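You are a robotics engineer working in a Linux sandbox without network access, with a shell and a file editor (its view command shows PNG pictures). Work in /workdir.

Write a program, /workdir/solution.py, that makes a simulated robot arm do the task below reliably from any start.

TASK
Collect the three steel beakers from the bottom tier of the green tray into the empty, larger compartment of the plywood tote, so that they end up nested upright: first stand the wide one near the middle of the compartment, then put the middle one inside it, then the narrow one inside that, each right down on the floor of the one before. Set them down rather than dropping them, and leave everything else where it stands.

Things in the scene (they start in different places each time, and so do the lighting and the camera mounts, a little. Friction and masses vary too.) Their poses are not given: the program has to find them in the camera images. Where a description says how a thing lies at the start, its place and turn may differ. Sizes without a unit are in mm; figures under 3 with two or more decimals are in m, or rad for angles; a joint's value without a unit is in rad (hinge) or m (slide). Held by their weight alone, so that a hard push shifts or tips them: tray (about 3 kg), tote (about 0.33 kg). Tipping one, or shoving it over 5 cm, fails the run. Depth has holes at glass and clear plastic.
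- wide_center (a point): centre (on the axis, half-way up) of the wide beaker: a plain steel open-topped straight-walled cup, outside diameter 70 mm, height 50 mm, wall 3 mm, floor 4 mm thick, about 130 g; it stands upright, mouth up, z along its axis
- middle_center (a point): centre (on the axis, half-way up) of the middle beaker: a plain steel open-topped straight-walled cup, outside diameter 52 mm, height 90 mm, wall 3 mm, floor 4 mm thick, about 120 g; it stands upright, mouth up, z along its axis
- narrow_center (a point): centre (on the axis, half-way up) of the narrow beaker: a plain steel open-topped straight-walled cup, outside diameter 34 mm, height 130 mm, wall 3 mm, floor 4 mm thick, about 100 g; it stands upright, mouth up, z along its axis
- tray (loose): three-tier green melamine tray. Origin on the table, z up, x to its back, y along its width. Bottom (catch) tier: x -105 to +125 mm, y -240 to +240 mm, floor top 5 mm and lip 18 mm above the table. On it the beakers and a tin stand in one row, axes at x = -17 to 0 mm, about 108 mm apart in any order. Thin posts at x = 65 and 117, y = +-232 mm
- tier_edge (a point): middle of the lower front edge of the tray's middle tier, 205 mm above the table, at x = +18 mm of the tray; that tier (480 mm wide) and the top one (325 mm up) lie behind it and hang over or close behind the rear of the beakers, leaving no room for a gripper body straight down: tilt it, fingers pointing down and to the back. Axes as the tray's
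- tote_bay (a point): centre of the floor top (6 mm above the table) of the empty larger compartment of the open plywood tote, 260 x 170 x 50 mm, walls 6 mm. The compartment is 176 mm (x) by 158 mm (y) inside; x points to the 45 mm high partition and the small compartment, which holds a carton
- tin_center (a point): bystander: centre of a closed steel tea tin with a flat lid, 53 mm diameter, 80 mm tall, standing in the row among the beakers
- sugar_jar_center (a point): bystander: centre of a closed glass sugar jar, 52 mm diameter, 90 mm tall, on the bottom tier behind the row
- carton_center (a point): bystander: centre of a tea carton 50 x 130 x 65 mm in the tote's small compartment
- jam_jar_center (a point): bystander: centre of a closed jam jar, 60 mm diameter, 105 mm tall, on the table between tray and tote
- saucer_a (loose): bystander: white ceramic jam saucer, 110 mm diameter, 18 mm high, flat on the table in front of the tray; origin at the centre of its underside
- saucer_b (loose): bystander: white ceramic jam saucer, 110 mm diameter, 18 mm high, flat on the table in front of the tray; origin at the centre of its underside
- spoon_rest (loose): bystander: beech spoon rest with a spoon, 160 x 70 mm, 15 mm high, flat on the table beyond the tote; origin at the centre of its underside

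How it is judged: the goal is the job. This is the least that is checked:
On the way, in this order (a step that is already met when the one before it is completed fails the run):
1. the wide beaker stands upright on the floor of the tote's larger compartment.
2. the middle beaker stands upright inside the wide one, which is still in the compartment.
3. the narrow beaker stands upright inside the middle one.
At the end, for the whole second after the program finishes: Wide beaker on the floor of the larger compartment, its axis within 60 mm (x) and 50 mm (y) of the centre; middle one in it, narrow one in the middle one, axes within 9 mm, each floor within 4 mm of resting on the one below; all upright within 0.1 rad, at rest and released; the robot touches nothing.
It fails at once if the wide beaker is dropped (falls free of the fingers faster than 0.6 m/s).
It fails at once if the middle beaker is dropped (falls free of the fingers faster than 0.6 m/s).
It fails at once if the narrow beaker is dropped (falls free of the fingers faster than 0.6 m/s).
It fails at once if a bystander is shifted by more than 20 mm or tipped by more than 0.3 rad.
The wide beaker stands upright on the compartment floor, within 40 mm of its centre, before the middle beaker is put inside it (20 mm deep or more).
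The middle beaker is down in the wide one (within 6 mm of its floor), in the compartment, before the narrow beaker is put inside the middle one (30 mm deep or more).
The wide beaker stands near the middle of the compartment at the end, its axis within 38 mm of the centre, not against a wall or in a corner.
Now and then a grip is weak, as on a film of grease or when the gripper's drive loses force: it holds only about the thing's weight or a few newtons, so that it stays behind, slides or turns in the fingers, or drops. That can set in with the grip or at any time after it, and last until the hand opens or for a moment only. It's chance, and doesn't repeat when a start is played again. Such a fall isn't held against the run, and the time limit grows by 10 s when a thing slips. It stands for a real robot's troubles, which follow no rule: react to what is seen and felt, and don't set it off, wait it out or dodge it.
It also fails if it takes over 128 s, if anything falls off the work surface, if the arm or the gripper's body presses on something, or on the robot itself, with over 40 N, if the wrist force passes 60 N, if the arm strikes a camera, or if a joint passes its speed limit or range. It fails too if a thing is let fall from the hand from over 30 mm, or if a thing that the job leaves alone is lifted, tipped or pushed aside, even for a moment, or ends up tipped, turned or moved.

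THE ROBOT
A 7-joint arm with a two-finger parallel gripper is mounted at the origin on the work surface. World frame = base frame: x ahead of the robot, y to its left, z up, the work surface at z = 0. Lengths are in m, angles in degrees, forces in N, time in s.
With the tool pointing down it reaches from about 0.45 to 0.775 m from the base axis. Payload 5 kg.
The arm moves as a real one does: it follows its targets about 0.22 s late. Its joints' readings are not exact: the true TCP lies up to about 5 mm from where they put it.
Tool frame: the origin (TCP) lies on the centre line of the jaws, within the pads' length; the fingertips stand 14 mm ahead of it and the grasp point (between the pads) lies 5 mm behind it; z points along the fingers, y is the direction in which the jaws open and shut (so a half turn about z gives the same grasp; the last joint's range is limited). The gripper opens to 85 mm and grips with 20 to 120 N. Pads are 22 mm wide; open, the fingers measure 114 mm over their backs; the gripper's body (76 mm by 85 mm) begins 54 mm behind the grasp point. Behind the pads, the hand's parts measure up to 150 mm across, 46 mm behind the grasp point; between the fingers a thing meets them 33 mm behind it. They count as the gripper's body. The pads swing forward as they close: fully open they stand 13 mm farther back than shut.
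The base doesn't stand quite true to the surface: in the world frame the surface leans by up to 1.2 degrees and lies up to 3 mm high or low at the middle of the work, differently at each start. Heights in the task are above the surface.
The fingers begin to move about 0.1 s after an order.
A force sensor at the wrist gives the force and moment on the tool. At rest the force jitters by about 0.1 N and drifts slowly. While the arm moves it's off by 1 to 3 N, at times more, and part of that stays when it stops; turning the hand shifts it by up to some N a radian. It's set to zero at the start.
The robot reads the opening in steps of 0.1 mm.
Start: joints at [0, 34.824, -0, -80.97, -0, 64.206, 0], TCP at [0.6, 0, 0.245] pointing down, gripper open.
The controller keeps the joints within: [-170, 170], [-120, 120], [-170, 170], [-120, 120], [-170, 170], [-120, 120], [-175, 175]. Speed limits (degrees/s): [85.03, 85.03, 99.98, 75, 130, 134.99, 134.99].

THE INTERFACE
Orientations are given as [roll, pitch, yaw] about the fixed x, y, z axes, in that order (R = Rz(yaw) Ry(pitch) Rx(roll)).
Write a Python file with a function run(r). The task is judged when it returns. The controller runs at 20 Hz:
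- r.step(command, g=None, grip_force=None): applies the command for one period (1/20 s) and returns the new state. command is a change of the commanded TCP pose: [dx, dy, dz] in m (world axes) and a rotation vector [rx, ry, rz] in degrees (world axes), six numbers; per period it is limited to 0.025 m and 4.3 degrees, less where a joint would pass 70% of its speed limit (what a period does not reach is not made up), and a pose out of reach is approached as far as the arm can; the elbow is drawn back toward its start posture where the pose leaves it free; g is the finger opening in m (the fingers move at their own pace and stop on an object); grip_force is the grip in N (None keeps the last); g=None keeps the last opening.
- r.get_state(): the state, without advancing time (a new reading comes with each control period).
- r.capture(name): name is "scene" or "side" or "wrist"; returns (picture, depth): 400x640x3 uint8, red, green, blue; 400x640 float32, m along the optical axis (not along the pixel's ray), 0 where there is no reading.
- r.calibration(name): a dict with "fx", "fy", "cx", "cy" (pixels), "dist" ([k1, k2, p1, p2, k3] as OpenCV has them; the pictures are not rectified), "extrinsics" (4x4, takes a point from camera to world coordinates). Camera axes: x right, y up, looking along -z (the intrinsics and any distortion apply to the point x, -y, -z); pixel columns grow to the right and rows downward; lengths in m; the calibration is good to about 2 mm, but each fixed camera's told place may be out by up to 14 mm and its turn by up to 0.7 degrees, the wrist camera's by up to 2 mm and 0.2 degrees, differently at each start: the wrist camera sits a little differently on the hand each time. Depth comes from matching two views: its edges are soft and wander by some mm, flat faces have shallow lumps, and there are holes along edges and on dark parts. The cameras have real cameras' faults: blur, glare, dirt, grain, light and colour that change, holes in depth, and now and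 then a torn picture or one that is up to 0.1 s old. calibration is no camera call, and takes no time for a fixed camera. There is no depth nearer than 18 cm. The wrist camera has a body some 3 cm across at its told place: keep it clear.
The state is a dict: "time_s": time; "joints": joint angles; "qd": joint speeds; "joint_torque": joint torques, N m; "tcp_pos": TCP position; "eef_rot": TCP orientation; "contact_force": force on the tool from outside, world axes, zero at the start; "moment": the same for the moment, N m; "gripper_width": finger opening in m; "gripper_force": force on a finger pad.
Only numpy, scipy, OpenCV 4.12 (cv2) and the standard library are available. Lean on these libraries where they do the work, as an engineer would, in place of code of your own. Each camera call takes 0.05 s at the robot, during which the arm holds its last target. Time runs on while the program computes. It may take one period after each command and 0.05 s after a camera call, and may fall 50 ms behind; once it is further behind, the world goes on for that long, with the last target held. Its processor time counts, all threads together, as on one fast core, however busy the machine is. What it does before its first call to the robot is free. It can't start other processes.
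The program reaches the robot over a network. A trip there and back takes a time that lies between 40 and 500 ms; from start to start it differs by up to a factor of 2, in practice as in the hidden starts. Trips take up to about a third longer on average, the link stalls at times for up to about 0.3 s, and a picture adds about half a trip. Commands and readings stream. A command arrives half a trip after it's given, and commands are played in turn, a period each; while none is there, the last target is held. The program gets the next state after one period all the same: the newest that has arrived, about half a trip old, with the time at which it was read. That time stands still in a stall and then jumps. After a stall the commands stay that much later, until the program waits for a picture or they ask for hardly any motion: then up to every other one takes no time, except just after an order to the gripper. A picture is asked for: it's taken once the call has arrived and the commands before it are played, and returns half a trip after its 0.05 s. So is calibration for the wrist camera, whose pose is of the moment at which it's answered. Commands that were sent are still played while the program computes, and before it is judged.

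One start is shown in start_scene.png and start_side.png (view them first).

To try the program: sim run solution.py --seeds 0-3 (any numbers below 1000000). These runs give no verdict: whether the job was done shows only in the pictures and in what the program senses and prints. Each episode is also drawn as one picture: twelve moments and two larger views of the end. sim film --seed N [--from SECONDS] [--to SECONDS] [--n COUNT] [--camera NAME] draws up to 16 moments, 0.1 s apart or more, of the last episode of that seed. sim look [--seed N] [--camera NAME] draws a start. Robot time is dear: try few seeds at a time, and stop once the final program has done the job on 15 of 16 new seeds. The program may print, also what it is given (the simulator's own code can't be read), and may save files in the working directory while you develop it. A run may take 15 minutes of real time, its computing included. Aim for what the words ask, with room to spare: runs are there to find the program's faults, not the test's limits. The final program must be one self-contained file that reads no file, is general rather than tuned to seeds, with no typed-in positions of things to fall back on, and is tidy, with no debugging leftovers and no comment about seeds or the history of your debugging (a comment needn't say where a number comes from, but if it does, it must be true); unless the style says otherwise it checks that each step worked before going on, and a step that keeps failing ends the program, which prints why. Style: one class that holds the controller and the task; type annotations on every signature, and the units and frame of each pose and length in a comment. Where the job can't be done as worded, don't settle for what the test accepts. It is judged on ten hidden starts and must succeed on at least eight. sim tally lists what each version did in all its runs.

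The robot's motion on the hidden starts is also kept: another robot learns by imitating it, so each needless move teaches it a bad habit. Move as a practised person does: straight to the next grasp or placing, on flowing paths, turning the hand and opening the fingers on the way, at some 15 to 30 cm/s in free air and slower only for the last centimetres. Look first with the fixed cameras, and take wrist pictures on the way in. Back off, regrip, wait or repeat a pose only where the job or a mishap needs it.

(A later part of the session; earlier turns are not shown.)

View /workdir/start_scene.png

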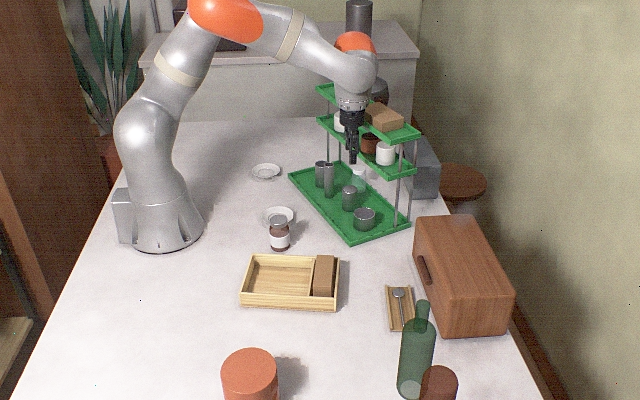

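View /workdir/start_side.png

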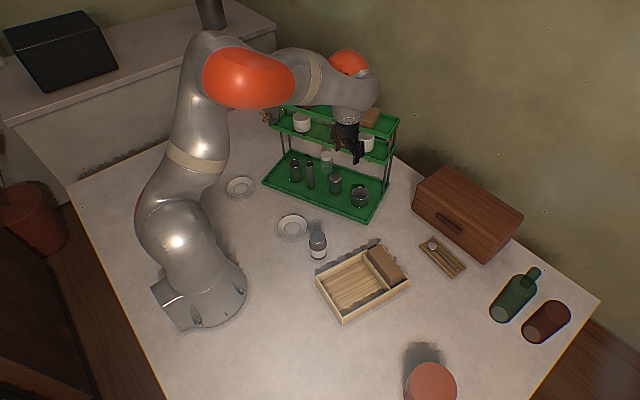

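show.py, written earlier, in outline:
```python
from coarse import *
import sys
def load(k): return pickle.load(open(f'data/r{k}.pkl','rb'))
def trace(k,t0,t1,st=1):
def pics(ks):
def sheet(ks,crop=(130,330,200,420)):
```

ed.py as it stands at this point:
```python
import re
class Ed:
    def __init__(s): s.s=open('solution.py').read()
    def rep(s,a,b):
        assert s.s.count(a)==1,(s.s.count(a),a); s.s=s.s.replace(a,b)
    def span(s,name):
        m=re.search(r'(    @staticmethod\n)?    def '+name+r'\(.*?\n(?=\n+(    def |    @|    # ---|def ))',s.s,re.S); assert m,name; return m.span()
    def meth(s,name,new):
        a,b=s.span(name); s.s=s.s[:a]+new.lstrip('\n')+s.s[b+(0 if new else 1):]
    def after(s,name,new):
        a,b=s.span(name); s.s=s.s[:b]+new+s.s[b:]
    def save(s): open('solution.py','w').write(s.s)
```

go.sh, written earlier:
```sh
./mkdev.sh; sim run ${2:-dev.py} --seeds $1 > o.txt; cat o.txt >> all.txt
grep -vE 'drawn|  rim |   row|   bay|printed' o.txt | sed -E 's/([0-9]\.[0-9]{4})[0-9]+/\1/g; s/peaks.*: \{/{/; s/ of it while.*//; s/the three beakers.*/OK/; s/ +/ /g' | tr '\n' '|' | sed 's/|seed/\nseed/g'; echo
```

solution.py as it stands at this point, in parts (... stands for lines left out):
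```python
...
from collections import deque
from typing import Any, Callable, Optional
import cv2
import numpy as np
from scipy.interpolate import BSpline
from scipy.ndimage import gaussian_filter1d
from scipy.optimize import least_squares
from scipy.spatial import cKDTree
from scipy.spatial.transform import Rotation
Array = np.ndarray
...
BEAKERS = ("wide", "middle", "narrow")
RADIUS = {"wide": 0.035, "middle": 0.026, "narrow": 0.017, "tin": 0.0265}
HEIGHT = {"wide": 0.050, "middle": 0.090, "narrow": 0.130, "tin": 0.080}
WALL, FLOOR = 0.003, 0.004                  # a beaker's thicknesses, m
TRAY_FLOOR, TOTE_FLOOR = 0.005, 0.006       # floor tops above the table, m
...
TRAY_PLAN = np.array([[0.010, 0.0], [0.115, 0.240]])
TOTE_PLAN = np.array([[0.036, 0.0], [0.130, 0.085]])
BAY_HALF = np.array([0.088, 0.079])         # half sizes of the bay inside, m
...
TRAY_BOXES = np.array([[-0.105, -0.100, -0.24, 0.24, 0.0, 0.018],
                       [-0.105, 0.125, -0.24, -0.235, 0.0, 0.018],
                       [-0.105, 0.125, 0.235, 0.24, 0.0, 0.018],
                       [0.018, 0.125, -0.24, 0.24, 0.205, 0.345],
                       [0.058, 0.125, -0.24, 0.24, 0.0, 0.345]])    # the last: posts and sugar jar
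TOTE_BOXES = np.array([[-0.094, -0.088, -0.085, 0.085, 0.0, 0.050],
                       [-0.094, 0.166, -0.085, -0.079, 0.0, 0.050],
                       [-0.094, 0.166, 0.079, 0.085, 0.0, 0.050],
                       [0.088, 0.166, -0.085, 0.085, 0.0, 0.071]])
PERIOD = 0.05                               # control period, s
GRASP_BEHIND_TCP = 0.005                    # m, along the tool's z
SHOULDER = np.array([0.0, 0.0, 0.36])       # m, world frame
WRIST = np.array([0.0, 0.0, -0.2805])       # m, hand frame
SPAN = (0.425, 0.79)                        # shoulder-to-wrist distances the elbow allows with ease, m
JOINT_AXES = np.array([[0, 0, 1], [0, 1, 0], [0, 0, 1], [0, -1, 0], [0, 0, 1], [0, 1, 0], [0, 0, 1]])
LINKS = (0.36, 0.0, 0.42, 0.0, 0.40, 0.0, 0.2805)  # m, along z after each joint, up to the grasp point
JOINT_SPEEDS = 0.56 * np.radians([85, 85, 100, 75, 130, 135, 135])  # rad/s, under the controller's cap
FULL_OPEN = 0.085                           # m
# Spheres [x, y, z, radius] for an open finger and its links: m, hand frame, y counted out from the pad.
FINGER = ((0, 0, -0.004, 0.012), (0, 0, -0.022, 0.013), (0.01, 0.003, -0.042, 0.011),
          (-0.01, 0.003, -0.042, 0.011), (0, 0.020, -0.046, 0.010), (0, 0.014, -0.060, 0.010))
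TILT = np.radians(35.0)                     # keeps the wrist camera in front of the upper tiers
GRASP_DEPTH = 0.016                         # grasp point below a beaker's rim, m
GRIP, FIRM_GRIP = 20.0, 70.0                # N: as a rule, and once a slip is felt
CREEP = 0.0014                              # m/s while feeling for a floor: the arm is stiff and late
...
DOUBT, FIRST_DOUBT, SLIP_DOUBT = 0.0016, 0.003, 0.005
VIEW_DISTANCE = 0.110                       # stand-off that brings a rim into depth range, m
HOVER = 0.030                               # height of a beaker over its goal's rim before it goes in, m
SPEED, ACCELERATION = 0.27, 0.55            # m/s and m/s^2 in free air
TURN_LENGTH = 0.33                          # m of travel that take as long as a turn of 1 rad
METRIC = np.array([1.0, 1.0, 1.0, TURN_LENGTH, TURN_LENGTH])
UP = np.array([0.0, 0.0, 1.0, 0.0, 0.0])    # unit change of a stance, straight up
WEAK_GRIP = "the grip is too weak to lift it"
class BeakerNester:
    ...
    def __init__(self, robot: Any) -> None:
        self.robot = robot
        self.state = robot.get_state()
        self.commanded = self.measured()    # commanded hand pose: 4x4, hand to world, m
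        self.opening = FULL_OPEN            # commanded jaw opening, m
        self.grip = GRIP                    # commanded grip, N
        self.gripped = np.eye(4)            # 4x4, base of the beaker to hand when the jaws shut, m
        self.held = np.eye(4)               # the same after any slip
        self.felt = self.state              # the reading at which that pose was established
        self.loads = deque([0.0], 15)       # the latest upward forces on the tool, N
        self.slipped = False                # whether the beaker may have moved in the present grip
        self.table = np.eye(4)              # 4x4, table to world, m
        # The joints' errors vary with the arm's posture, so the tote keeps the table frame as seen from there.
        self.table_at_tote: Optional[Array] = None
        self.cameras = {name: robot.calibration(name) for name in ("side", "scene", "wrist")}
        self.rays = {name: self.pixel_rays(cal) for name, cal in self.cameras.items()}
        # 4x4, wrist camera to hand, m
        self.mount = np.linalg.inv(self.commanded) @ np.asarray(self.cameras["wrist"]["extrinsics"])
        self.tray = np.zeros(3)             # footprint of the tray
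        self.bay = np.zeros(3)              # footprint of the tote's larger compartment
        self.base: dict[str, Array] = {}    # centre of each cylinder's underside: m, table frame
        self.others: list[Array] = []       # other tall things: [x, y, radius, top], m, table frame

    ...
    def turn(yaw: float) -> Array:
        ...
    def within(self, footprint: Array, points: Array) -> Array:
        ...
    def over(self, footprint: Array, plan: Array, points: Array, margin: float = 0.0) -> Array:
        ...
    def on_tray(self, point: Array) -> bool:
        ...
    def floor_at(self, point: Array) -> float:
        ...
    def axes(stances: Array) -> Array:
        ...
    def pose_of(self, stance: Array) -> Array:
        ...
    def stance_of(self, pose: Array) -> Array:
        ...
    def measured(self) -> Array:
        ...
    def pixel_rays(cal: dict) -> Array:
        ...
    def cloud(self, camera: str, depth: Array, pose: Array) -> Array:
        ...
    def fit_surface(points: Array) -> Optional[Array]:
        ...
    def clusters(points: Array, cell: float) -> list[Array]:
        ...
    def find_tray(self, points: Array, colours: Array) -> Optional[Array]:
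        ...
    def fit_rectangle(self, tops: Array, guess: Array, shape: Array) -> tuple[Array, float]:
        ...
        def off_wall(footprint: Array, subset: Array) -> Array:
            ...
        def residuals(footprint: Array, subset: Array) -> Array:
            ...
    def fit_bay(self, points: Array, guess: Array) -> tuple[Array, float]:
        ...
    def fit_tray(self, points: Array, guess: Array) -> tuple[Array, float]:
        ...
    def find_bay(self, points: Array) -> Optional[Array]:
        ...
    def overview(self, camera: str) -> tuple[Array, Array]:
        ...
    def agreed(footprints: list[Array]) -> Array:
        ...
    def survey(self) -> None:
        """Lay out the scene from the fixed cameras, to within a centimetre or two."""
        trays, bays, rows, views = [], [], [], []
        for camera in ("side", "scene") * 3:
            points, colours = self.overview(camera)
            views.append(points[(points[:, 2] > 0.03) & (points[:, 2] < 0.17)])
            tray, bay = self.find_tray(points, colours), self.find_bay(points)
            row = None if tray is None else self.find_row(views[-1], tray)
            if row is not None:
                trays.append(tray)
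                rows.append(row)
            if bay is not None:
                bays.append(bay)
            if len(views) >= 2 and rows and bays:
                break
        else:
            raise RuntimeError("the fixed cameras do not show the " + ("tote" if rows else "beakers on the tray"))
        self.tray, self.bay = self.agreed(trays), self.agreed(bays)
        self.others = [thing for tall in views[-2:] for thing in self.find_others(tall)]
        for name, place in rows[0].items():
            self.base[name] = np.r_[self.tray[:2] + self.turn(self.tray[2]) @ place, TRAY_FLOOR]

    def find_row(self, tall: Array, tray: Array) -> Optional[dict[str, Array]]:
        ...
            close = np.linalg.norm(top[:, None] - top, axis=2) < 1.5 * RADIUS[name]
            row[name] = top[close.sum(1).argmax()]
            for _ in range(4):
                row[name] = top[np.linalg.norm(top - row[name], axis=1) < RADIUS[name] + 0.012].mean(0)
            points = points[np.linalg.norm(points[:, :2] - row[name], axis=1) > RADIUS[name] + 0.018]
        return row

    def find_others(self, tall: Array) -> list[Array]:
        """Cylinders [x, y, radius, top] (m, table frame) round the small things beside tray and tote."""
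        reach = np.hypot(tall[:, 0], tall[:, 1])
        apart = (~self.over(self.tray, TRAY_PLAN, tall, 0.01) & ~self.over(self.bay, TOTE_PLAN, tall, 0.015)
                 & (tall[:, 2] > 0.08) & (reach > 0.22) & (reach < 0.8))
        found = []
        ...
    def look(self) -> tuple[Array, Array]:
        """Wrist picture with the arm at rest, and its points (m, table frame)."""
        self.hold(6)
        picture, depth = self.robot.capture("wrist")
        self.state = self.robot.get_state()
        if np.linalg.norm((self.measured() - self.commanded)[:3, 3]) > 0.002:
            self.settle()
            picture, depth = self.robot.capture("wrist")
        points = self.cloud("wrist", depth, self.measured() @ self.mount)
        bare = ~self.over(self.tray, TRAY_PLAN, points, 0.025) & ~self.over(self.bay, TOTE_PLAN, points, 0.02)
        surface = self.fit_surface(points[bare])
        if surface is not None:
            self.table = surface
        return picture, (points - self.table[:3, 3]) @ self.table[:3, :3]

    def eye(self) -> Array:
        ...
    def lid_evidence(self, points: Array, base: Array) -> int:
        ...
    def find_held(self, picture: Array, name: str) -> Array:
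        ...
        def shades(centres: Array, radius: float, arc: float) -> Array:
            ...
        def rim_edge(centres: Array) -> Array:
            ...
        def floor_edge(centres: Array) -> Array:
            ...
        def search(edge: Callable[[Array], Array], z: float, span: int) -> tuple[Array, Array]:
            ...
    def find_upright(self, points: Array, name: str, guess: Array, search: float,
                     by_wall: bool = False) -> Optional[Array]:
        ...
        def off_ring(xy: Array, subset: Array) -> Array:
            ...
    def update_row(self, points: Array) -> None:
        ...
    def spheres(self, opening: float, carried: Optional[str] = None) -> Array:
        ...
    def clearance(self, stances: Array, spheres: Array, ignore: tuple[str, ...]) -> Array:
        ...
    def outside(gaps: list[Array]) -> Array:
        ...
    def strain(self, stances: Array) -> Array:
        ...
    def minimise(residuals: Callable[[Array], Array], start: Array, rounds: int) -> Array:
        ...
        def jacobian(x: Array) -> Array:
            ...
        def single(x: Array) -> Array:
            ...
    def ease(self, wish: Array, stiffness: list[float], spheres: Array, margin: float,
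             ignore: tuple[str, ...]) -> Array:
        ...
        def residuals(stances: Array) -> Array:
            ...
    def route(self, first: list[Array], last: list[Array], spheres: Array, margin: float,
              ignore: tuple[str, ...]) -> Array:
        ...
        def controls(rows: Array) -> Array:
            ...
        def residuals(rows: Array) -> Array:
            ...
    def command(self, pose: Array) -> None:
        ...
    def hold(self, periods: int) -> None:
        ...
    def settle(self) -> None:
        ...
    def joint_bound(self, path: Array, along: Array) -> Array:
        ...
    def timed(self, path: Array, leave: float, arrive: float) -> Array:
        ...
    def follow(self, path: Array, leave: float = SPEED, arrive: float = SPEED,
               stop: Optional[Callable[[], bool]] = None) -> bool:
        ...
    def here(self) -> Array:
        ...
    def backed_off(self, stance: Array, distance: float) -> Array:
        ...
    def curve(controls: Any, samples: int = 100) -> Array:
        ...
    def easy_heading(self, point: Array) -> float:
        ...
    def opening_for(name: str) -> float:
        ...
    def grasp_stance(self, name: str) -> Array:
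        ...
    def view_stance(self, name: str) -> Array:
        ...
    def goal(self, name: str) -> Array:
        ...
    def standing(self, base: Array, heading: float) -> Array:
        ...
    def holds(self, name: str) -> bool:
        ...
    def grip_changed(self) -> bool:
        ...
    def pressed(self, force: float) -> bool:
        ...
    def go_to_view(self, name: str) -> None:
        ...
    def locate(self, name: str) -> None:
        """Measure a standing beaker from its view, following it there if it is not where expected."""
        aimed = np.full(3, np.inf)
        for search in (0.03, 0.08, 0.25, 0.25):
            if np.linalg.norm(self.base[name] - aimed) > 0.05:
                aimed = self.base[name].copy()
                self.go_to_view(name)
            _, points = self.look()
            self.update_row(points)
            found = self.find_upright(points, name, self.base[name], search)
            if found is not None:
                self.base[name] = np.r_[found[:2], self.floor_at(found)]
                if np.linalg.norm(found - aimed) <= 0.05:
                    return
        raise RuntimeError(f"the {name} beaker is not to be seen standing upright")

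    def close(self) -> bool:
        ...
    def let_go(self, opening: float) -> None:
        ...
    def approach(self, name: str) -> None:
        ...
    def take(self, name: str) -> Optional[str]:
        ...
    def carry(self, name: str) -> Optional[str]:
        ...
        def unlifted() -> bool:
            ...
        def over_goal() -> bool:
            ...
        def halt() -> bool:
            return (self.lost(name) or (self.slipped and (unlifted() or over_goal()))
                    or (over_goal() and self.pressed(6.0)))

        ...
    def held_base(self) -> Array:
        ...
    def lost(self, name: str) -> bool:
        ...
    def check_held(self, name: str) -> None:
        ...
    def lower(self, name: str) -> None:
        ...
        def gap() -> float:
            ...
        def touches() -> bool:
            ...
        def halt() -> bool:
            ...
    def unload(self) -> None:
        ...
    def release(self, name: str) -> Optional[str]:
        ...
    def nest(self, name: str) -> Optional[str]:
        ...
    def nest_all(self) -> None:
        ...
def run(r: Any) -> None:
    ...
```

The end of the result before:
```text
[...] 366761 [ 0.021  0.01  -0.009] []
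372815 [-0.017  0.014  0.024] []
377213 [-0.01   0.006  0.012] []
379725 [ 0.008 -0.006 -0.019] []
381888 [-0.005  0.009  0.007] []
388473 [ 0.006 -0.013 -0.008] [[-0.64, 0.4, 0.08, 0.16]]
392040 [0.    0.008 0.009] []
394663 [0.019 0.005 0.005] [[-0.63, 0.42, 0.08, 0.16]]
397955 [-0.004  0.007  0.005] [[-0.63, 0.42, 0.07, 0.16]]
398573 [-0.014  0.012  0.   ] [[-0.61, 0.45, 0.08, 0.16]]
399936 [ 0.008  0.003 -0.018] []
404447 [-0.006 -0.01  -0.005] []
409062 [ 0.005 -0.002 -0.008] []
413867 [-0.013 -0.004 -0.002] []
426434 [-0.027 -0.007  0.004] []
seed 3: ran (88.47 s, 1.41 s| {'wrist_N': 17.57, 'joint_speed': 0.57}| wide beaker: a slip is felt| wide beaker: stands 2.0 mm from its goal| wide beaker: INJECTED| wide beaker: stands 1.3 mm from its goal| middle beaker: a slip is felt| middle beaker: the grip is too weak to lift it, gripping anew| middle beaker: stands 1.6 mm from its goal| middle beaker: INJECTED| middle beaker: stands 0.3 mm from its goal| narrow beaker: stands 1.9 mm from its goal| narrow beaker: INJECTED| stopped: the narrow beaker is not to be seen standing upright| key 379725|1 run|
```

```bash
cd /workdir; python3 -c "
from show import *
d=pickle.load(open('data/x379725.pkl','rb'))
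cv2.imwrite('a.png',np.vstack([np.hstack([p[1][0][...,::-1],dv(p[1][1],.15,.4)]) for p in (d['pics'][-5],d['pics'][-1])]))"; sed -n '/--- planning/,/--- task/p' solution.py
```

View /workdir/a.png

```text
    # ------------------------------------------------------------------ planning

    def spheres(self, opening: float, carried: Optional[str] = None) -> Array:
        """Spheres [x, y, z, radius] (m, hand frame) that stand for the hand and a carried beaker."""
        pad, swing = opening / 2 + 0.003, 0.013 * (1 - (opening / FULL_OPEN) ** 2)
        parts = [[*self.mount[:3, 3], 0.022], [0, 0, -0.088, 0.043], [0, 0, -0.135, 0.045],
                 [0, 0, -0.19, 0.055], [*WRIST, 0.085]]
        for side in (-1, 1):
            parts += [[x, side * (pad + y), z + swing, radius] for x, y, z, radius in FINGER]
            parts += [[0, side * 0.045, -0.078, 0.018], [side * 0.025, 0, -0.066, 0.014]]
        if carried is not None:
            ring = np.arange(8) * np.pi / 4
            for z in np.linspace(0, HEIGHT[carried], 3):
                wall = np.c_[RADIUS[carried] * np.cos(ring), RADIUS[carried] * np.sin(ring), np.full(8, z)]
                parts += list(np.c_[wall @ self.held[:3, :3].T + self.held[:3, 3], np.zeros(8)])
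        return np.array(parts)

    def clearance(self, stances: Array, spheres: Array, ignore: tuple[str, ...]) -> Array:
        """Distance (m) from each sphere to the nearest obstacle, (..., spheres), at stances (..., 5)."""
        centres = self.axes(stances) @ spheres[:, :3].T + stances[..., :3, None]
        x, y, z = centres[..., 0, :], centres[..., 1, :], centres[..., 2, :]
        nearest = z.copy()
        cylinders = [[*base[:2], RADIUS[name], base[2] + HEIGHT[name]]
                     for name, base in self.base.items() if name not in ignore]
        for cx, cy, radius, top in cylinders + self.others:
            nearest = np.minimum(nearest, self.outside([np.sqrt((x - cx) ** 2 + (y - cy) ** 2) - radius, z - top]))
        for (cx, cy, yaw), boxes in ((self.tray, TRAY_BOXES), (self.bay, TOTE_BOXES)):
            cos, sin = np.cos(yaw), np.sin(yaw)
            local = (cos * (x - cx) + sin * (y - cy), cos * (y - cy) - sin * (x - cx), z)
            for box in boxes:
                gaps = [np.maximum(low - u, u - high) for u, (low, high) in zip(local, box.reshape(3, 2))]
                nearest = np.minimum(nearest, self.outside(gaps))
        return nearest - spheres[:, 3]

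    @staticmethod
    def outside(gaps: list[Array]) -> Array:
        """Signed distance (m) to a solid, from the gaps (m) to it along perpendicular directions."""
        stacked = np.stack(gaps)
        return np.sqrt((np.maximum(stacked, 0) ** 2).sum(0)) + np.minimum(stacked.max(0), 0)

    def strain(self, stances: Array) -> Array:
        """How far (m) stances put the wrist outside the span the elbow allows."""
        wrist = (stances[..., :3] + self.axes(stances) @ WRIST) @ self.table[:3, :3].T + self.table[:3, 3]
        span = np.linalg.norm(wrist - SHOULDER, axis=-1)
        return abs(span - np.clip(span, *SPAN))

    @staticmethod
    def minimise(residuals: Callable[[Array], Array], start: Array, rounds: int) -> Array:
        """Least squares for a function that takes a batch of parameter rows."""
        def jacobian(x: Array) -> Array:
            values = residuals(np.vstack([x, x + 1e-5 * np.eye(len(x))]))
            return (values[1:] - values[0]).T / 1e-5

        def single(x: Array) -> Array:
            return residuals(x[None])[0]

        return least_squares(single, start, jacobian, x_scale=0.05, max_nfev=rounds, ftol=3e-3).x

    def ease(self, wish: Array, stiffness: list[float], spheres: Array, margin: float,
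             ignore: tuple[str, ...]) -> Array:
        """The stance near a wished one that is in easy reach and margin (m) from obstacles."""
        def residuals(stances: Array) -> Array:
            lack = np.maximum(margin - self.clearance(stances, spheres, ignore), 0)
            return np.c_[(stances - wish) * stiffness, lack, 3 * self.strain(stances)]

        return self.minimise(residuals, wish, 25)

    def route(self, first: list[Array], last: list[Array], spheres: Array, margin: float,
              ignore: tuple[str, ...]) -> Array:
        """A smooth path of stances, led off by the first and in by the last, margin (m) from obstacles."""
        free = 3
        count = len(first) + free + len(last)
        basis = self.curve(np.eye(count), 34)[2:-2]
        guess = np.linspace(first[-1], last[0], free + 2)[1:-1]

        def controls(rows: Array) -> Array:
            ends = [np.broadcast_to(end, (len(rows), len(end), 5)) for end in (first, last)]
            return np.concatenate([ends[0], rows.reshape(-1, free, 5) / METRIC, ends[1]], axis=1)

        # Close to its ends a path cannot be much clearer than the ends themselves.
        samples = basis @ np.vstack([first, guess, last])
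        wanted = np.full((len(samples), len(spheres)), margin)
        for end in (first[0], last[-1]):
            away = np.linalg.norm(samples[:, :3] - end[:3], axis=1)
            wanted = np.minimum(wanted, self.clearance(end, spheres, ignore) + 0.2 * away[:, None])

        def residuals(rows: Array) -> Array:
            polygon = controls(rows)
            stances = basis @ polygon
            lack = np.maximum(wanted - self.clearance(stances, spheres, ignore), 0)
            weighted = polygon * [1, 1, 1, 0.3, 1.0]
            parts = [0.10 * np.diff(weighted, axis=1), 0.10 * np.diff(weighted, 2, axis=1),
                     (lack ** 4).sum(-1) ** 0.25, 3 * self.strain(stances)]
            return np.hstack([part.reshape(len(rows), -1) for part in parts])

        arcs = np.array([(guess + rise * UP) * METRIC for rise in np.arange(0, 0.16, 0.03)]).reshape(-1, 5 * free)
        best = self.minimise(residuals, arcs[(residuals(arcs) ** 2).sum(1).argmin()], 20)
        path = self.curve(controls(best[None])[0], 200)
        room = self.clearance(path, spheres, ignore)
        if (room < np.minimum(room[[0, -1]].min(0), 0) - 0.01).any():
            raise RuntimeError("there is no clear path for the hand")
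        return path

    # -------------------------------------------------------------------- motion

    def command(self, pose: Array) -> None:
        """One control period toward a pose (4x4, hand to world, m)."""
        spin = Rotation.from_matrix(pose[:3, :3] @ self.commanded[:3, :3].T).as_rotvec(degrees=True)
        shift = (pose - self.commanded)[:3] @ [0, 0, GRASP_BEHIND_TCP, 1]
        self.state = self.robot.step(np.r_[shift, spin], self.opening, self.grip)
        self.commanded = pose
        self.loads.append(self.state["contact_force"][2])

    def hold(self, periods: int) -> None:
        """Keep the target for some control periods."""
        for _ in range(periods):
            self.command(self.commanded)

    def settle(self) -> None:
        """Wait for the arm to stop, and take over its pose if it fell short of the commanded one."""
        for tick in range(40):
            if np.linalg.norm((self.measured() - self.commanded)[:3, 3]) < 0.001:
                return
            if tick > 12 and abs(self.state["qd"]).max() < 0.5:
                break
            self.hold(1)
        self.commanded = self.measured()

    def joint_bound(self, path: Array, along: Array) -> Array:
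        """Speed (m/s) that the joints allow at each stance of a path, lying along (m) it."""
        joints, rates = np.radians(self.state["joints"]), []
        picks = np.linspace(0, len(path) - 1, 41).astype(int)
        poses = np.array([self.pose_of(stance) for stance in path[picks]])
        spins = Rotation.from_matrix(poses[1:, :3, :3] @ poses[:-1, :3, :3].transpose(0, 2, 1)).as_rotvec()
        for twist, length in zip(np.c_[np.diff(poses[:, :3, 3], axis=0), spins], np.diff(along[picks])):
            frames, places = [np.eye(3)], [np.zeros(3)]
            for turn, link in zip(Rotation.from_rotvec(JOINT_AXES * joints[:, None]).as_matrix(), LINKS):
                frames.append(frames[-1] @ turn)
                places.append(places[-1] + link * frames[-1][:, 2])
            axes = np.einsum("kij,kj->ki", frames[:-1], JOINT_AXES)
            jacobian = np.r_[np.cross(axes, places[-1] - places[:-1]).T, axes.T]
            # The controller takes the least joint motion, and draws the elbow slowly back upright.
            drawn = -0.3 * joints[2] * length / SPEED * np.eye(7)[2]
            change = drawn + jacobian.T @ np.linalg.solve(jacobian @ jacobian.T + 1e-5 * np.eye(6),
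                                                          twist - jacobian @ drawn)
            joints = joints + change
            rates.append(abs(change / JOINT_SPEEDS).max() / length)
        return 1 / np.interp(along, (along[picks][1:] + along[picks][:-1]) / 2, np.maximum(rates, 1e-3))

    def timed(self, path: Array, leave: float, arrive: float) -> Array:
        """A path of stances resampled to one a period; leave and arrive cap the speed (m/s) at its ends."""
        along = np.r_[0, np.cumsum(np.linalg.norm(np.diff(path * METRIC, axis=0), axis=1) + 1e-9)]
        bend = np.gradient(np.gradient(path * METRIC, along, axis=0), along, axis=0)
        speed = np.minimum(SPEED, np.sqrt(1.5 * ACCELERATION / (np.linalg.norm(bend, axis=1) + 1e-6)))
        ahead = along[-1] - along
        speed = np.min([speed, self.joint_bound(path, along), leave + 4 * along,
                        arrive + 3 * ahead, arrive + 0.06 + 0.9 * ahead], axis=0)
        speed[[0, -1]] = 0
        speed = np.sqrt((speed ** 2 + 2 * ACCELERATION * abs(along - along[:, None])).min(1))
        times = np.r_[0, np.cumsum(2 * np.diff(along) / (speed[1:] + speed[:-1]))]
        ticks = np.arange(-PERIOD, times[-1] + 2 * PERIOD, PERIOD)
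        progress = np.r_[gaussian_filter1d(np.interp(ticks, times, along), 1.0, mode="nearest")[1:-1], along[-1]]
        return np.column_stack([np.interp(progress, along, column) for column in path.T])

    def follow(self, path: Array, leave: float = SPEED, arrive: float = SPEED,
               stop: Optional[Callable[[], bool]] = None) -> bool:
        """Run along a path of stances; False if stop() cut it short."""
        # What the start is off the path, after the table frame was measured anew, fades out on the way.
        start = self.pose_of(path[0])
        spin = Rotation.from_matrix(self.commanded[:3, :3] @ start[:3, :3].T).as_rotvec()
        for tick, stance in enumerate(self.timed(path, leave, arrive)):
            pose = self.pose_of(stance)
            pose[:3, :3] = Rotation.from_rotvec(spin * max(0.0, 0.9 - 0.1 * tick)).as_matrix() @ pose[:3, :3]
            self.command(pose)
            if stop is not None and stop():
                return False
        return True

    def here(self) -> Array:
        """The commanded stance."""
        return self.stance_of(self.commanded)

    def backed_off(self, stance: Array, distance: float) -> Array:
        """A stance drawn back by distance (m), a little steeper than the fingers point."""
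        return stance + np.r_[distance * self.axes(stance) @ [0.14, 0.0, -0.99], 0, 0]

    @staticmethod
    def curve(controls: Any, samples: int = 100) -> Array:
        """Points of the clamped B-spline, at most cubic, with these control points (rows)."""
        degree = min(3, len(controls) - 1)
        knots = np.pad(np.linspace(0, 1, len(controls) - degree + 1), degree, "edge")
        return BSpline(knots, np.array(controls), degree)(np.linspace(0, 1, samples))

    # ---------------------------------------------------------------------- task
```

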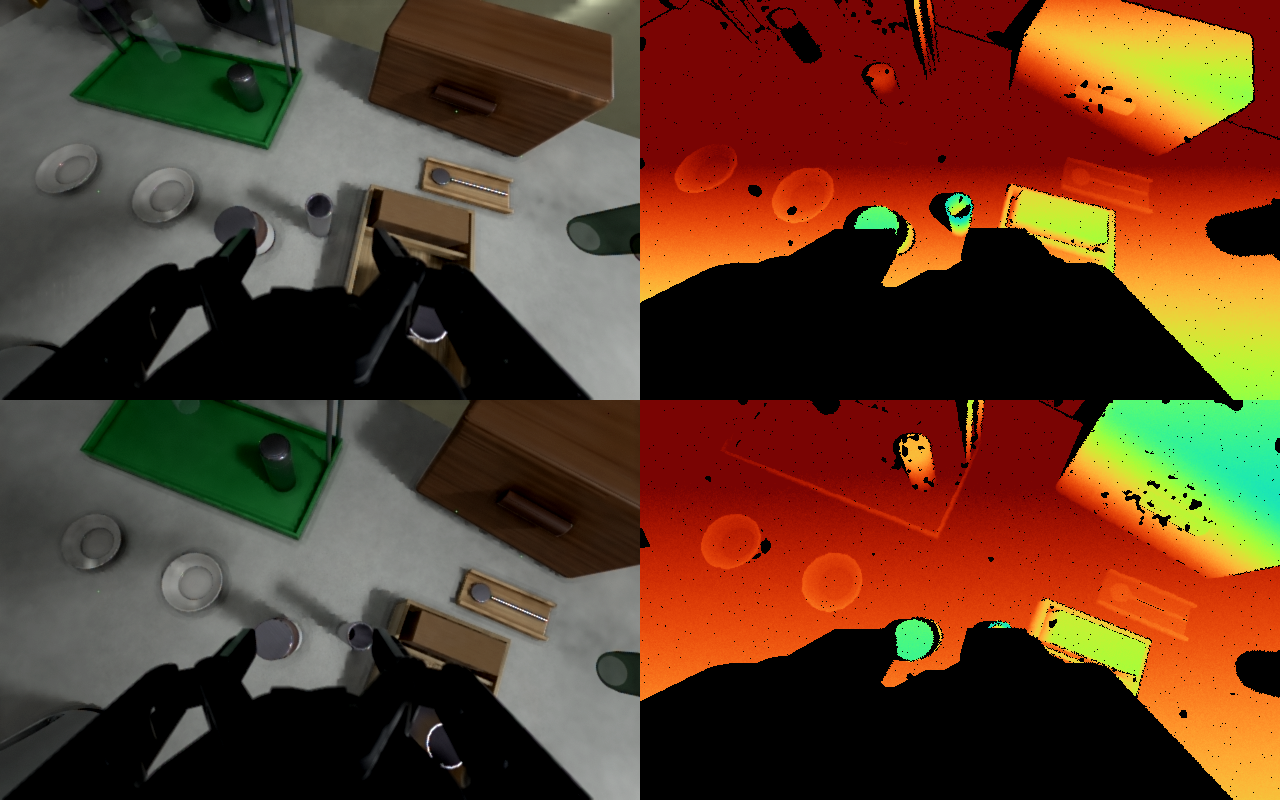

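```bash
cd /workdir; python3 - <<'E'
from ed import *
e=Ed()
e.after('find_others','''
    def find_stray(self, name: str) -> Optional[Array]:
        """Rough base (m, table frame) of a beaker that stands where nothing should, by the side camera."""
        points, _ = self.overview("side")
        tops = points[(abs(points[:, 2] - HEIGHT[name]) < 0.015)
                      & (np.linalg.norm(points[:, :2] - self.base[name][:2], axis=1) < 0.3)]
        room = self.clearance(np.pad(tops, ((0, 0), (0, 2))), np.zeros((1, 4)), (name,))[:, 0]
        for group in self.clusters(tops[room > 0.02], 0.01):
            if np.ptp(group[:, :2], axis=0).max() < 2 * RADIUS[name] + 0.03:
                return np.r_[group[:, :2].mean(0), self.floor_at(group.mean(0))]
        return None
''')
e.rep("for search in (0.03, 0.08, 0.25, 0.25):","for tries, search in enumerate((0.03, 0.08, 0.05, 0.2, 0.05)):")
e.rep('''                    return
        raise RuntimeError(f"the {name} beaker is not to be seen''','''                    return
            elif tries and (stray := self.find_stray(name)) is not None:
                self.base[name], aimed = stray, np.full(3, np.inf)
        raise RuntimeError(f"the {name} beaker is not to be seen''')
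e.rep("        aimed = np.full(3, np.inf)\n","        aimed = np.full(3, np.inf)          # the base that the present view was chosen for: m, table frame\n")
e.rep("JOINT_SPEEDS = 0.56 * np.radians([85, 85, 100, 75, 130, 135, 135])  # rad/s, under the controller's cap",
"JOINT_LIMITS = np.radians([85, 85, 100, 75, 130, 135, 135])  # rad/s; the controller drops motion beyond 70 %\nJOINT_SPEEDS = 0.56 * JOINT_LIMITS          # as planned for, rad/s")
e.rep('''        self.loads.append(self.state["contact_force"][2])
''','''        self.loads.append(self.state["contact_force"][2])
        self.rushed |= bool((abs(np.radians(self.state["qd"])) > 0.65 * JOINT_LIMITS).any())
''')
e.rep('''        self.table = np.eye(4)   ''','''        self.rushed = False                 # whether the controller may have dropped motion since the last look
        self.table = np.eye(4)   ''')
e.rep('''        self.state = self.robot.get_state()
        if np''','''        self.state, self.rushed = self.robot.get_state(), False
        if np''')
e.rep('''            return (self.lost(name) or (self.slipped and (unlifted() or over_goal()))
                    or (over_goal() and self.pressed(6.0)))''','''            return (self.lost(name) or (unlifted() and self.slipped)
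                    or (over_goal() and (self.slipped or self.rushed or self.pressed(6.0))))''')
e.save()
t=open('t2.py').read();open('t2.py','w').write(e.s+t[t.index('\n_B=Beaker'):].replace("done=()","done=('wide','middle')"))
E
bash go.sh 3 t2.py; bash go.sh 100-107 solution.py; cp o.txt f1.txt
```

```text
seed 3: ran (67.38 s, 0.88 s| {'wrist_N': 21.17, 'joint_speed': 0.57}| wide beaker: stands 1.1 mm from its goal| middle beaker: stands 0.6 mm from its goal| narrow beaker: stands 0.6 mm from its goal| narrow beaker: INJECTED| narrow beaker: stands 0.8 mm from its goal| OK| key 379725|1 run|
seed 100: ran (46.07 s, 0.58 s| {'wrist_N': 16.25, 'joint_speed': 0.56}| wide beaker: stands 2.5 mm from its goal| middle beaker: stands 0.5 mm from its goal| narrow beaker: stands 1.0 mm from its goal| OK
seed 101: ran (50.05 s, 0.57 s| {'wrist_N': 25.14, 'joint_speed': 0.58}| wide beaker: stands 1.1 mm from its goal| middle beaker: a slip is felt| middle beaker: the grip is too weak to lift it, gripping anew| middle beaker: stands 0.9 mm from its goal| narrow beaker: a slip is felt| narrow beaker: stands 1.2 mm from its goal| OK
seed 102: ran (45.72 s, 0.57 s| {'wrist_N': 15.54, 'joint_speed': 0.56}| wide beaker: stands 1.9 mm from its goal| middle beaker: stands 0.3 mm from its goal| narrow beaker: stands 0.4 mm from its goal| OK
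seed 103: ran (45.93 s, 0.57 s| {'wrist_N': 22.89, 'joint_speed': 0.57}| wide beaker: stands 0.2 mm from its goal| middle beaker: a slip is felt| middle beaker: the grip is too weak to lift it, gripping anew| middle beaker: stands 1.4 mm from its goal| narrow beaker: stands 0.9 mm from its goal| OK
seed 104: ran (45.72 s, 0.53 s| {'wrist_N': 23.27, 'joint_speed': 0.6}| wide beaker: stands 2.9 mm from its goal| middle beaker: stands 0.3 mm from its goal| narrow beaker: stands 1.7 mm from its goal| OK
seed 105: ran (46.05 s, 0.52 s| {'wrist_N': 18.4, 'joint_speed': 0.58}| wide beaker: stands 1.5 mm from its goal| middle beaker: stands 1.3 mm from its goal| narrow beaker: stands 1.4 mm from its goal| OK
seed 106: ran (53.25 s, 0.57 s| {'wrist_N': 23.88, 'joint_speed': 0.59}| wide beaker: stands 1.5 mm from its goal| middle beaker: stands 1.1 mm from its goal| narrow beaker: a slip is felt| narrow beaker: stands 1.5 mm from its goal| OK
seed 107: ran (46.36 s, 0.55 s| {'wrist_N': 33.39, 'joint_speed': 0.56}| wide beaker: stands 1.5 mm from its goal| middle beaker: stands 0.9 mm from its goal| narrow beaker: stands 1.2 mm from its goal| OK|8 run|
```

```bash
cd /workdir; bash go.sh 108-115 solution.py; cp o.txt f2.txt; python3 -c "
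import cv2,numpy as np,re
fs=re.findall(r'picture: (\S+)',open('f1.txt').read()+open('f2.txt').read());print(len(fs))
ims=[cv2.resize(cv2.imread(f)[675:],None,fx=.62,fy=.62,interpolation=cv2.INTER_AREA) for f in fs];ims+=[ims[0]*0]*(-len(ims)%3)
cv2.imwrite('a.png',np.vstack([np.hstack(ims[i:i+3]) for i in range(0,len(ims),3)]))"
```

View /workdir/a.png

```text
seed 108: ran (44.38 s, 0.47 s| {'wrist_N': 27.04, 'joint_speed': 0.57}| wide beaker: stands 2.4 mm from its goal| middle beaker: stands 0.7 mm from its goal| narrow beaker: stands 0.7 mm from its goal| OK
seed 109: ran (46.8 s, 0.57 s| {'wrist_N': 16.83, 'joint_speed': 0.58}| wide beaker: stands 0.5 mm from its goal| middle beaker: stands 1.9 mm from its goal| narrow beaker: stands 1.0 mm from its goal| OK
seed 110: ran (49.5 s, 0.57 s| {'wrist_N': 18.91, 'joint_speed': 0.57}| wide beaker: stands 1.5 mm from its goal| middle beaker: stands 0.7 mm from its goal| narrow beaker: stands 1.5 mm from its goal| OK
seed 111: ran (50.78 s, 0.62 s| {'wrist_N': 21.61, 'joint_speed': 0.58}| wide beaker: a slip is felt| wide beaker: the grip is too weak to lift it, gripping anew| wide beaker: stands 2.1 mm from its goal| middle beaker: stands 1.3 mm from its goal| narrow beaker: a slip is felt| narrow beaker: stands 2.2 mm from its goal| OK
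seed 112: ran (47.71 s, 0.45 s| {'wrist_N': 22.8, 'joint_speed': 0.58}| wide beaker: stands 1.2 mm from its goal| middle beaker: stands 1.5 mm from its goal| narrow beaker: stands 1.1 mm from its goal| OK
seed 113: ran (49.52 s, 0.54 s| {'wrist_N': 27.25, 'joint_speed': 0.59}| wide beaker: stands 1.7 mm from its goal| middle beaker: stands 1.0 mm from its goal| narrow beaker: stands 1.4 mm from its goal| OK
seed 114: ran (46.53 s, 0.5 s| {'wrist_N': 17.96, 'joint_speed': 0.56}| wide beaker: stands 1.8 mm from its goal| middle beaker: stands 0.4 mm from its goal| narrow beaker: stands 1.0 mm from its goal| OK
seed 115: ran (47.69 s, 0.54 s| {'wrist_N': 15.1, 'joint_speed': 0.57}| wide beaker: a slip is felt| wide beaker: the grip is too weak to lift it, gripping anew| wide beaker: stands 1.5 mm from its goal| middle beaker: stands 0.4 mm from its goal| narrow beaker: stands 0.6 mm from its goal| OK|8 run|
16
```

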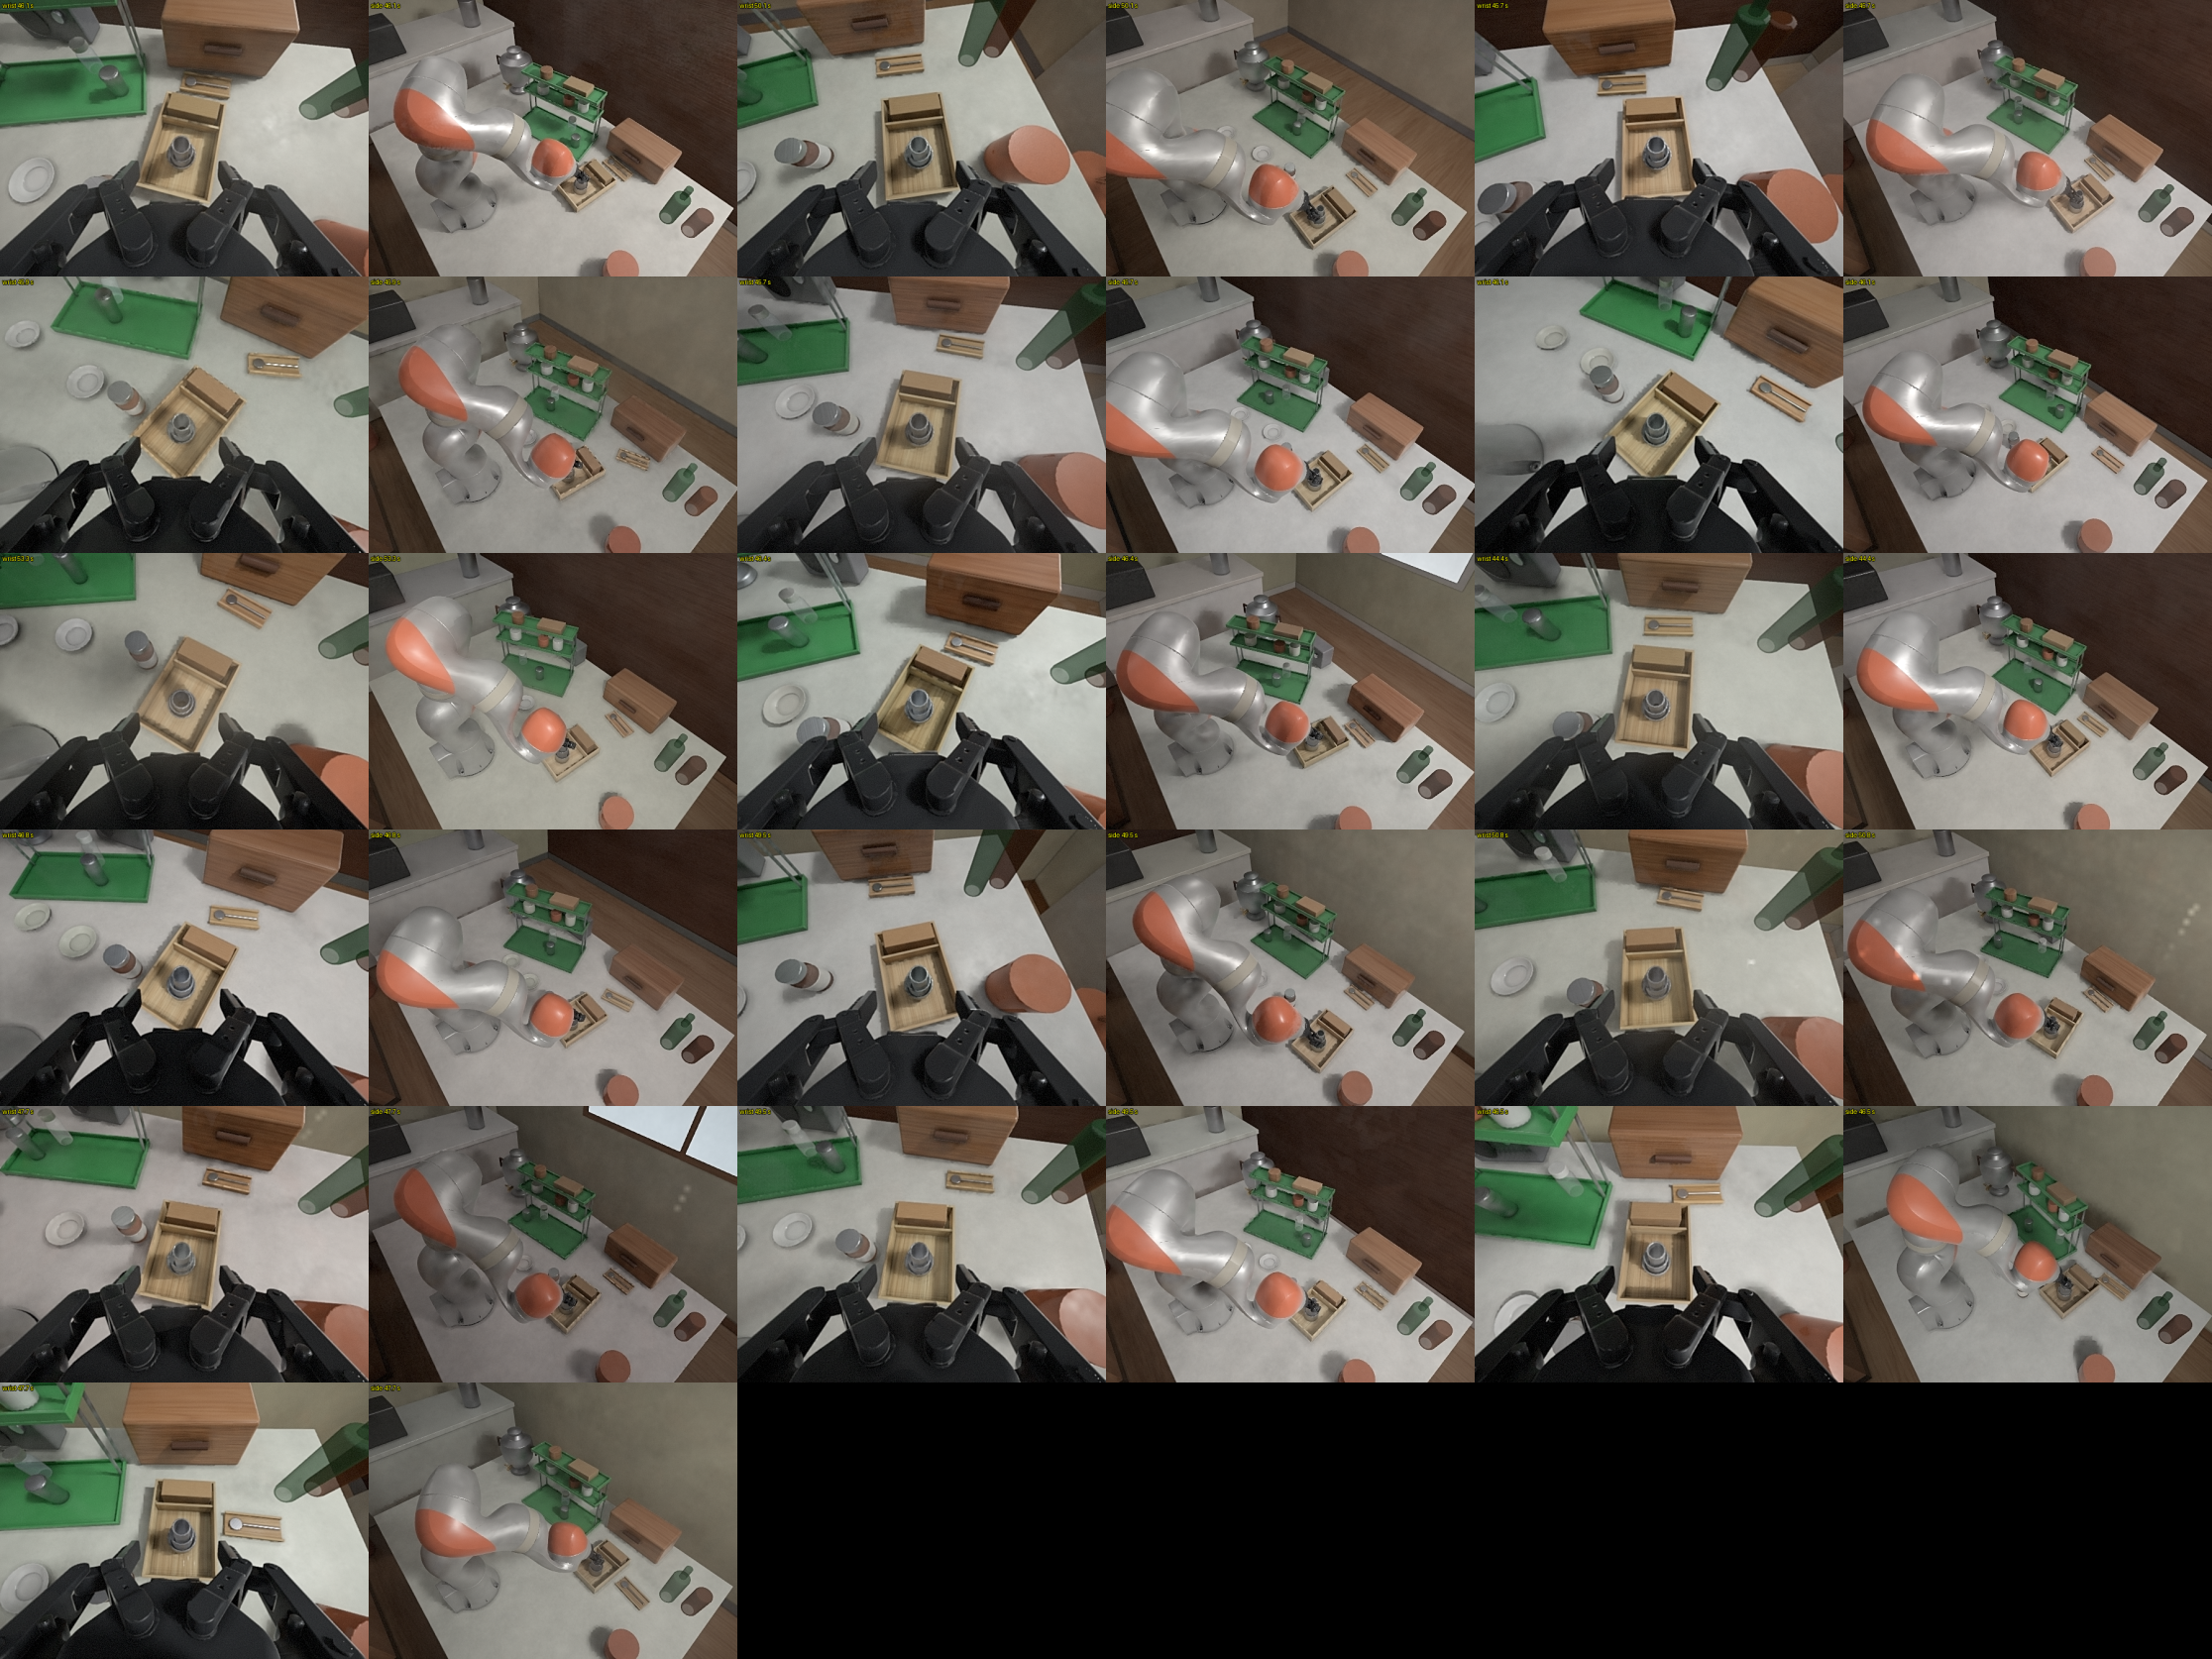

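```bash
cd /workdir; python3 - <<'E'
import ast,re
s=open('solution.py').read();t=ast.parse(s)
fs=[n for n in ast.walk(t) if isinstance(n,ast.FunctionDef)]
print('classes',[n.name for n in ast.walk(t) if isinstance(n,ast.ClassDef)])
print('unannotated',[f.name for f in fs if f.returns is None or any(a.annotation is None and a.arg!='self' for a in f.args.args)])
print('unused',[n for n in [f.name for f in fs]+re.findall(r'(?m)^([A-Z_]+) =',s) if len(re.findall(r'\b'+n+r'\b',s))<2])
print(re.findall(r'(?i)seed|debug|pickle|\bopen\(',s))
E
sim tally
```

```text
classes ['BeakerNester']
unannotated []
unused ['run', '__init__']
[]
versions 1-1: 4 runs
version 2, grab.py: 12 runs, on seeds 4-15; peak wrist force 0 N, highest fall 0 mm, largest shift of a thing to be left alone 0 mm
version 3, dev.py: 2 runs, on seeds 0-1; peak wrist force 64 N, highest fall 0 mm, largest shift of a thing to be left alone 0 mm
version 4, dev.py: 5 runs, on seeds 0-4; peak wrist force 61 N, highest fall 0 mm, largest shift of a thing to be left alone 0 mm
version 5, t1.py: 1 runs, on seeds 2; peak wrist force 12 N, highest fall 0 mm, largest shift of a thing to be left alone 0 mm
version 6, dev.py: 6 runs, on seeds 4-9; peak wrist force 36 N, highest fall 0 mm, largest shift of a thing to be left alone 0 mm
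version 7, dev.py: 12 runs, on seeds 10-21; peak wrist force 60 N, highest fall 0 mm, largest shift of a thing to be left alone 0 mm
version 8, dev.py: 8 runs, on seeds 20-27; peak wrist force 63 N, highest fall 7 mm, largest shift of a thing to be left alone 0 mm
version 9, dev.py: 4 runs, on seeds 3,5,23,26; peak wrist force 25 N, highest fall 0 mm, largest shift of a thing to be left alone 0 mm
version 10, t2.py: 2 runs, on seeds 3,11; peak wrist force 32 N, highest fall 0 mm, largest shift of a thing to be left alone 35 mm
version 11, t2.py: 1 runs, on seeds 3; peak wrist force 18 N, highest fall 0 mm, largest shift of a thing to be left alone 0 mm
version 12, t2.py: 1 runs, on seeds 3; peak wrist force 21 N, highest fall 0 mm, largest shift of a thing to be left alone 0 mm
version 13, solution.py as it stands: 16 runs, on seeds 100-115; peak wrist force 33 N, highest fall 0 mm, largest shift of a thing to be left alone 0 mm
```

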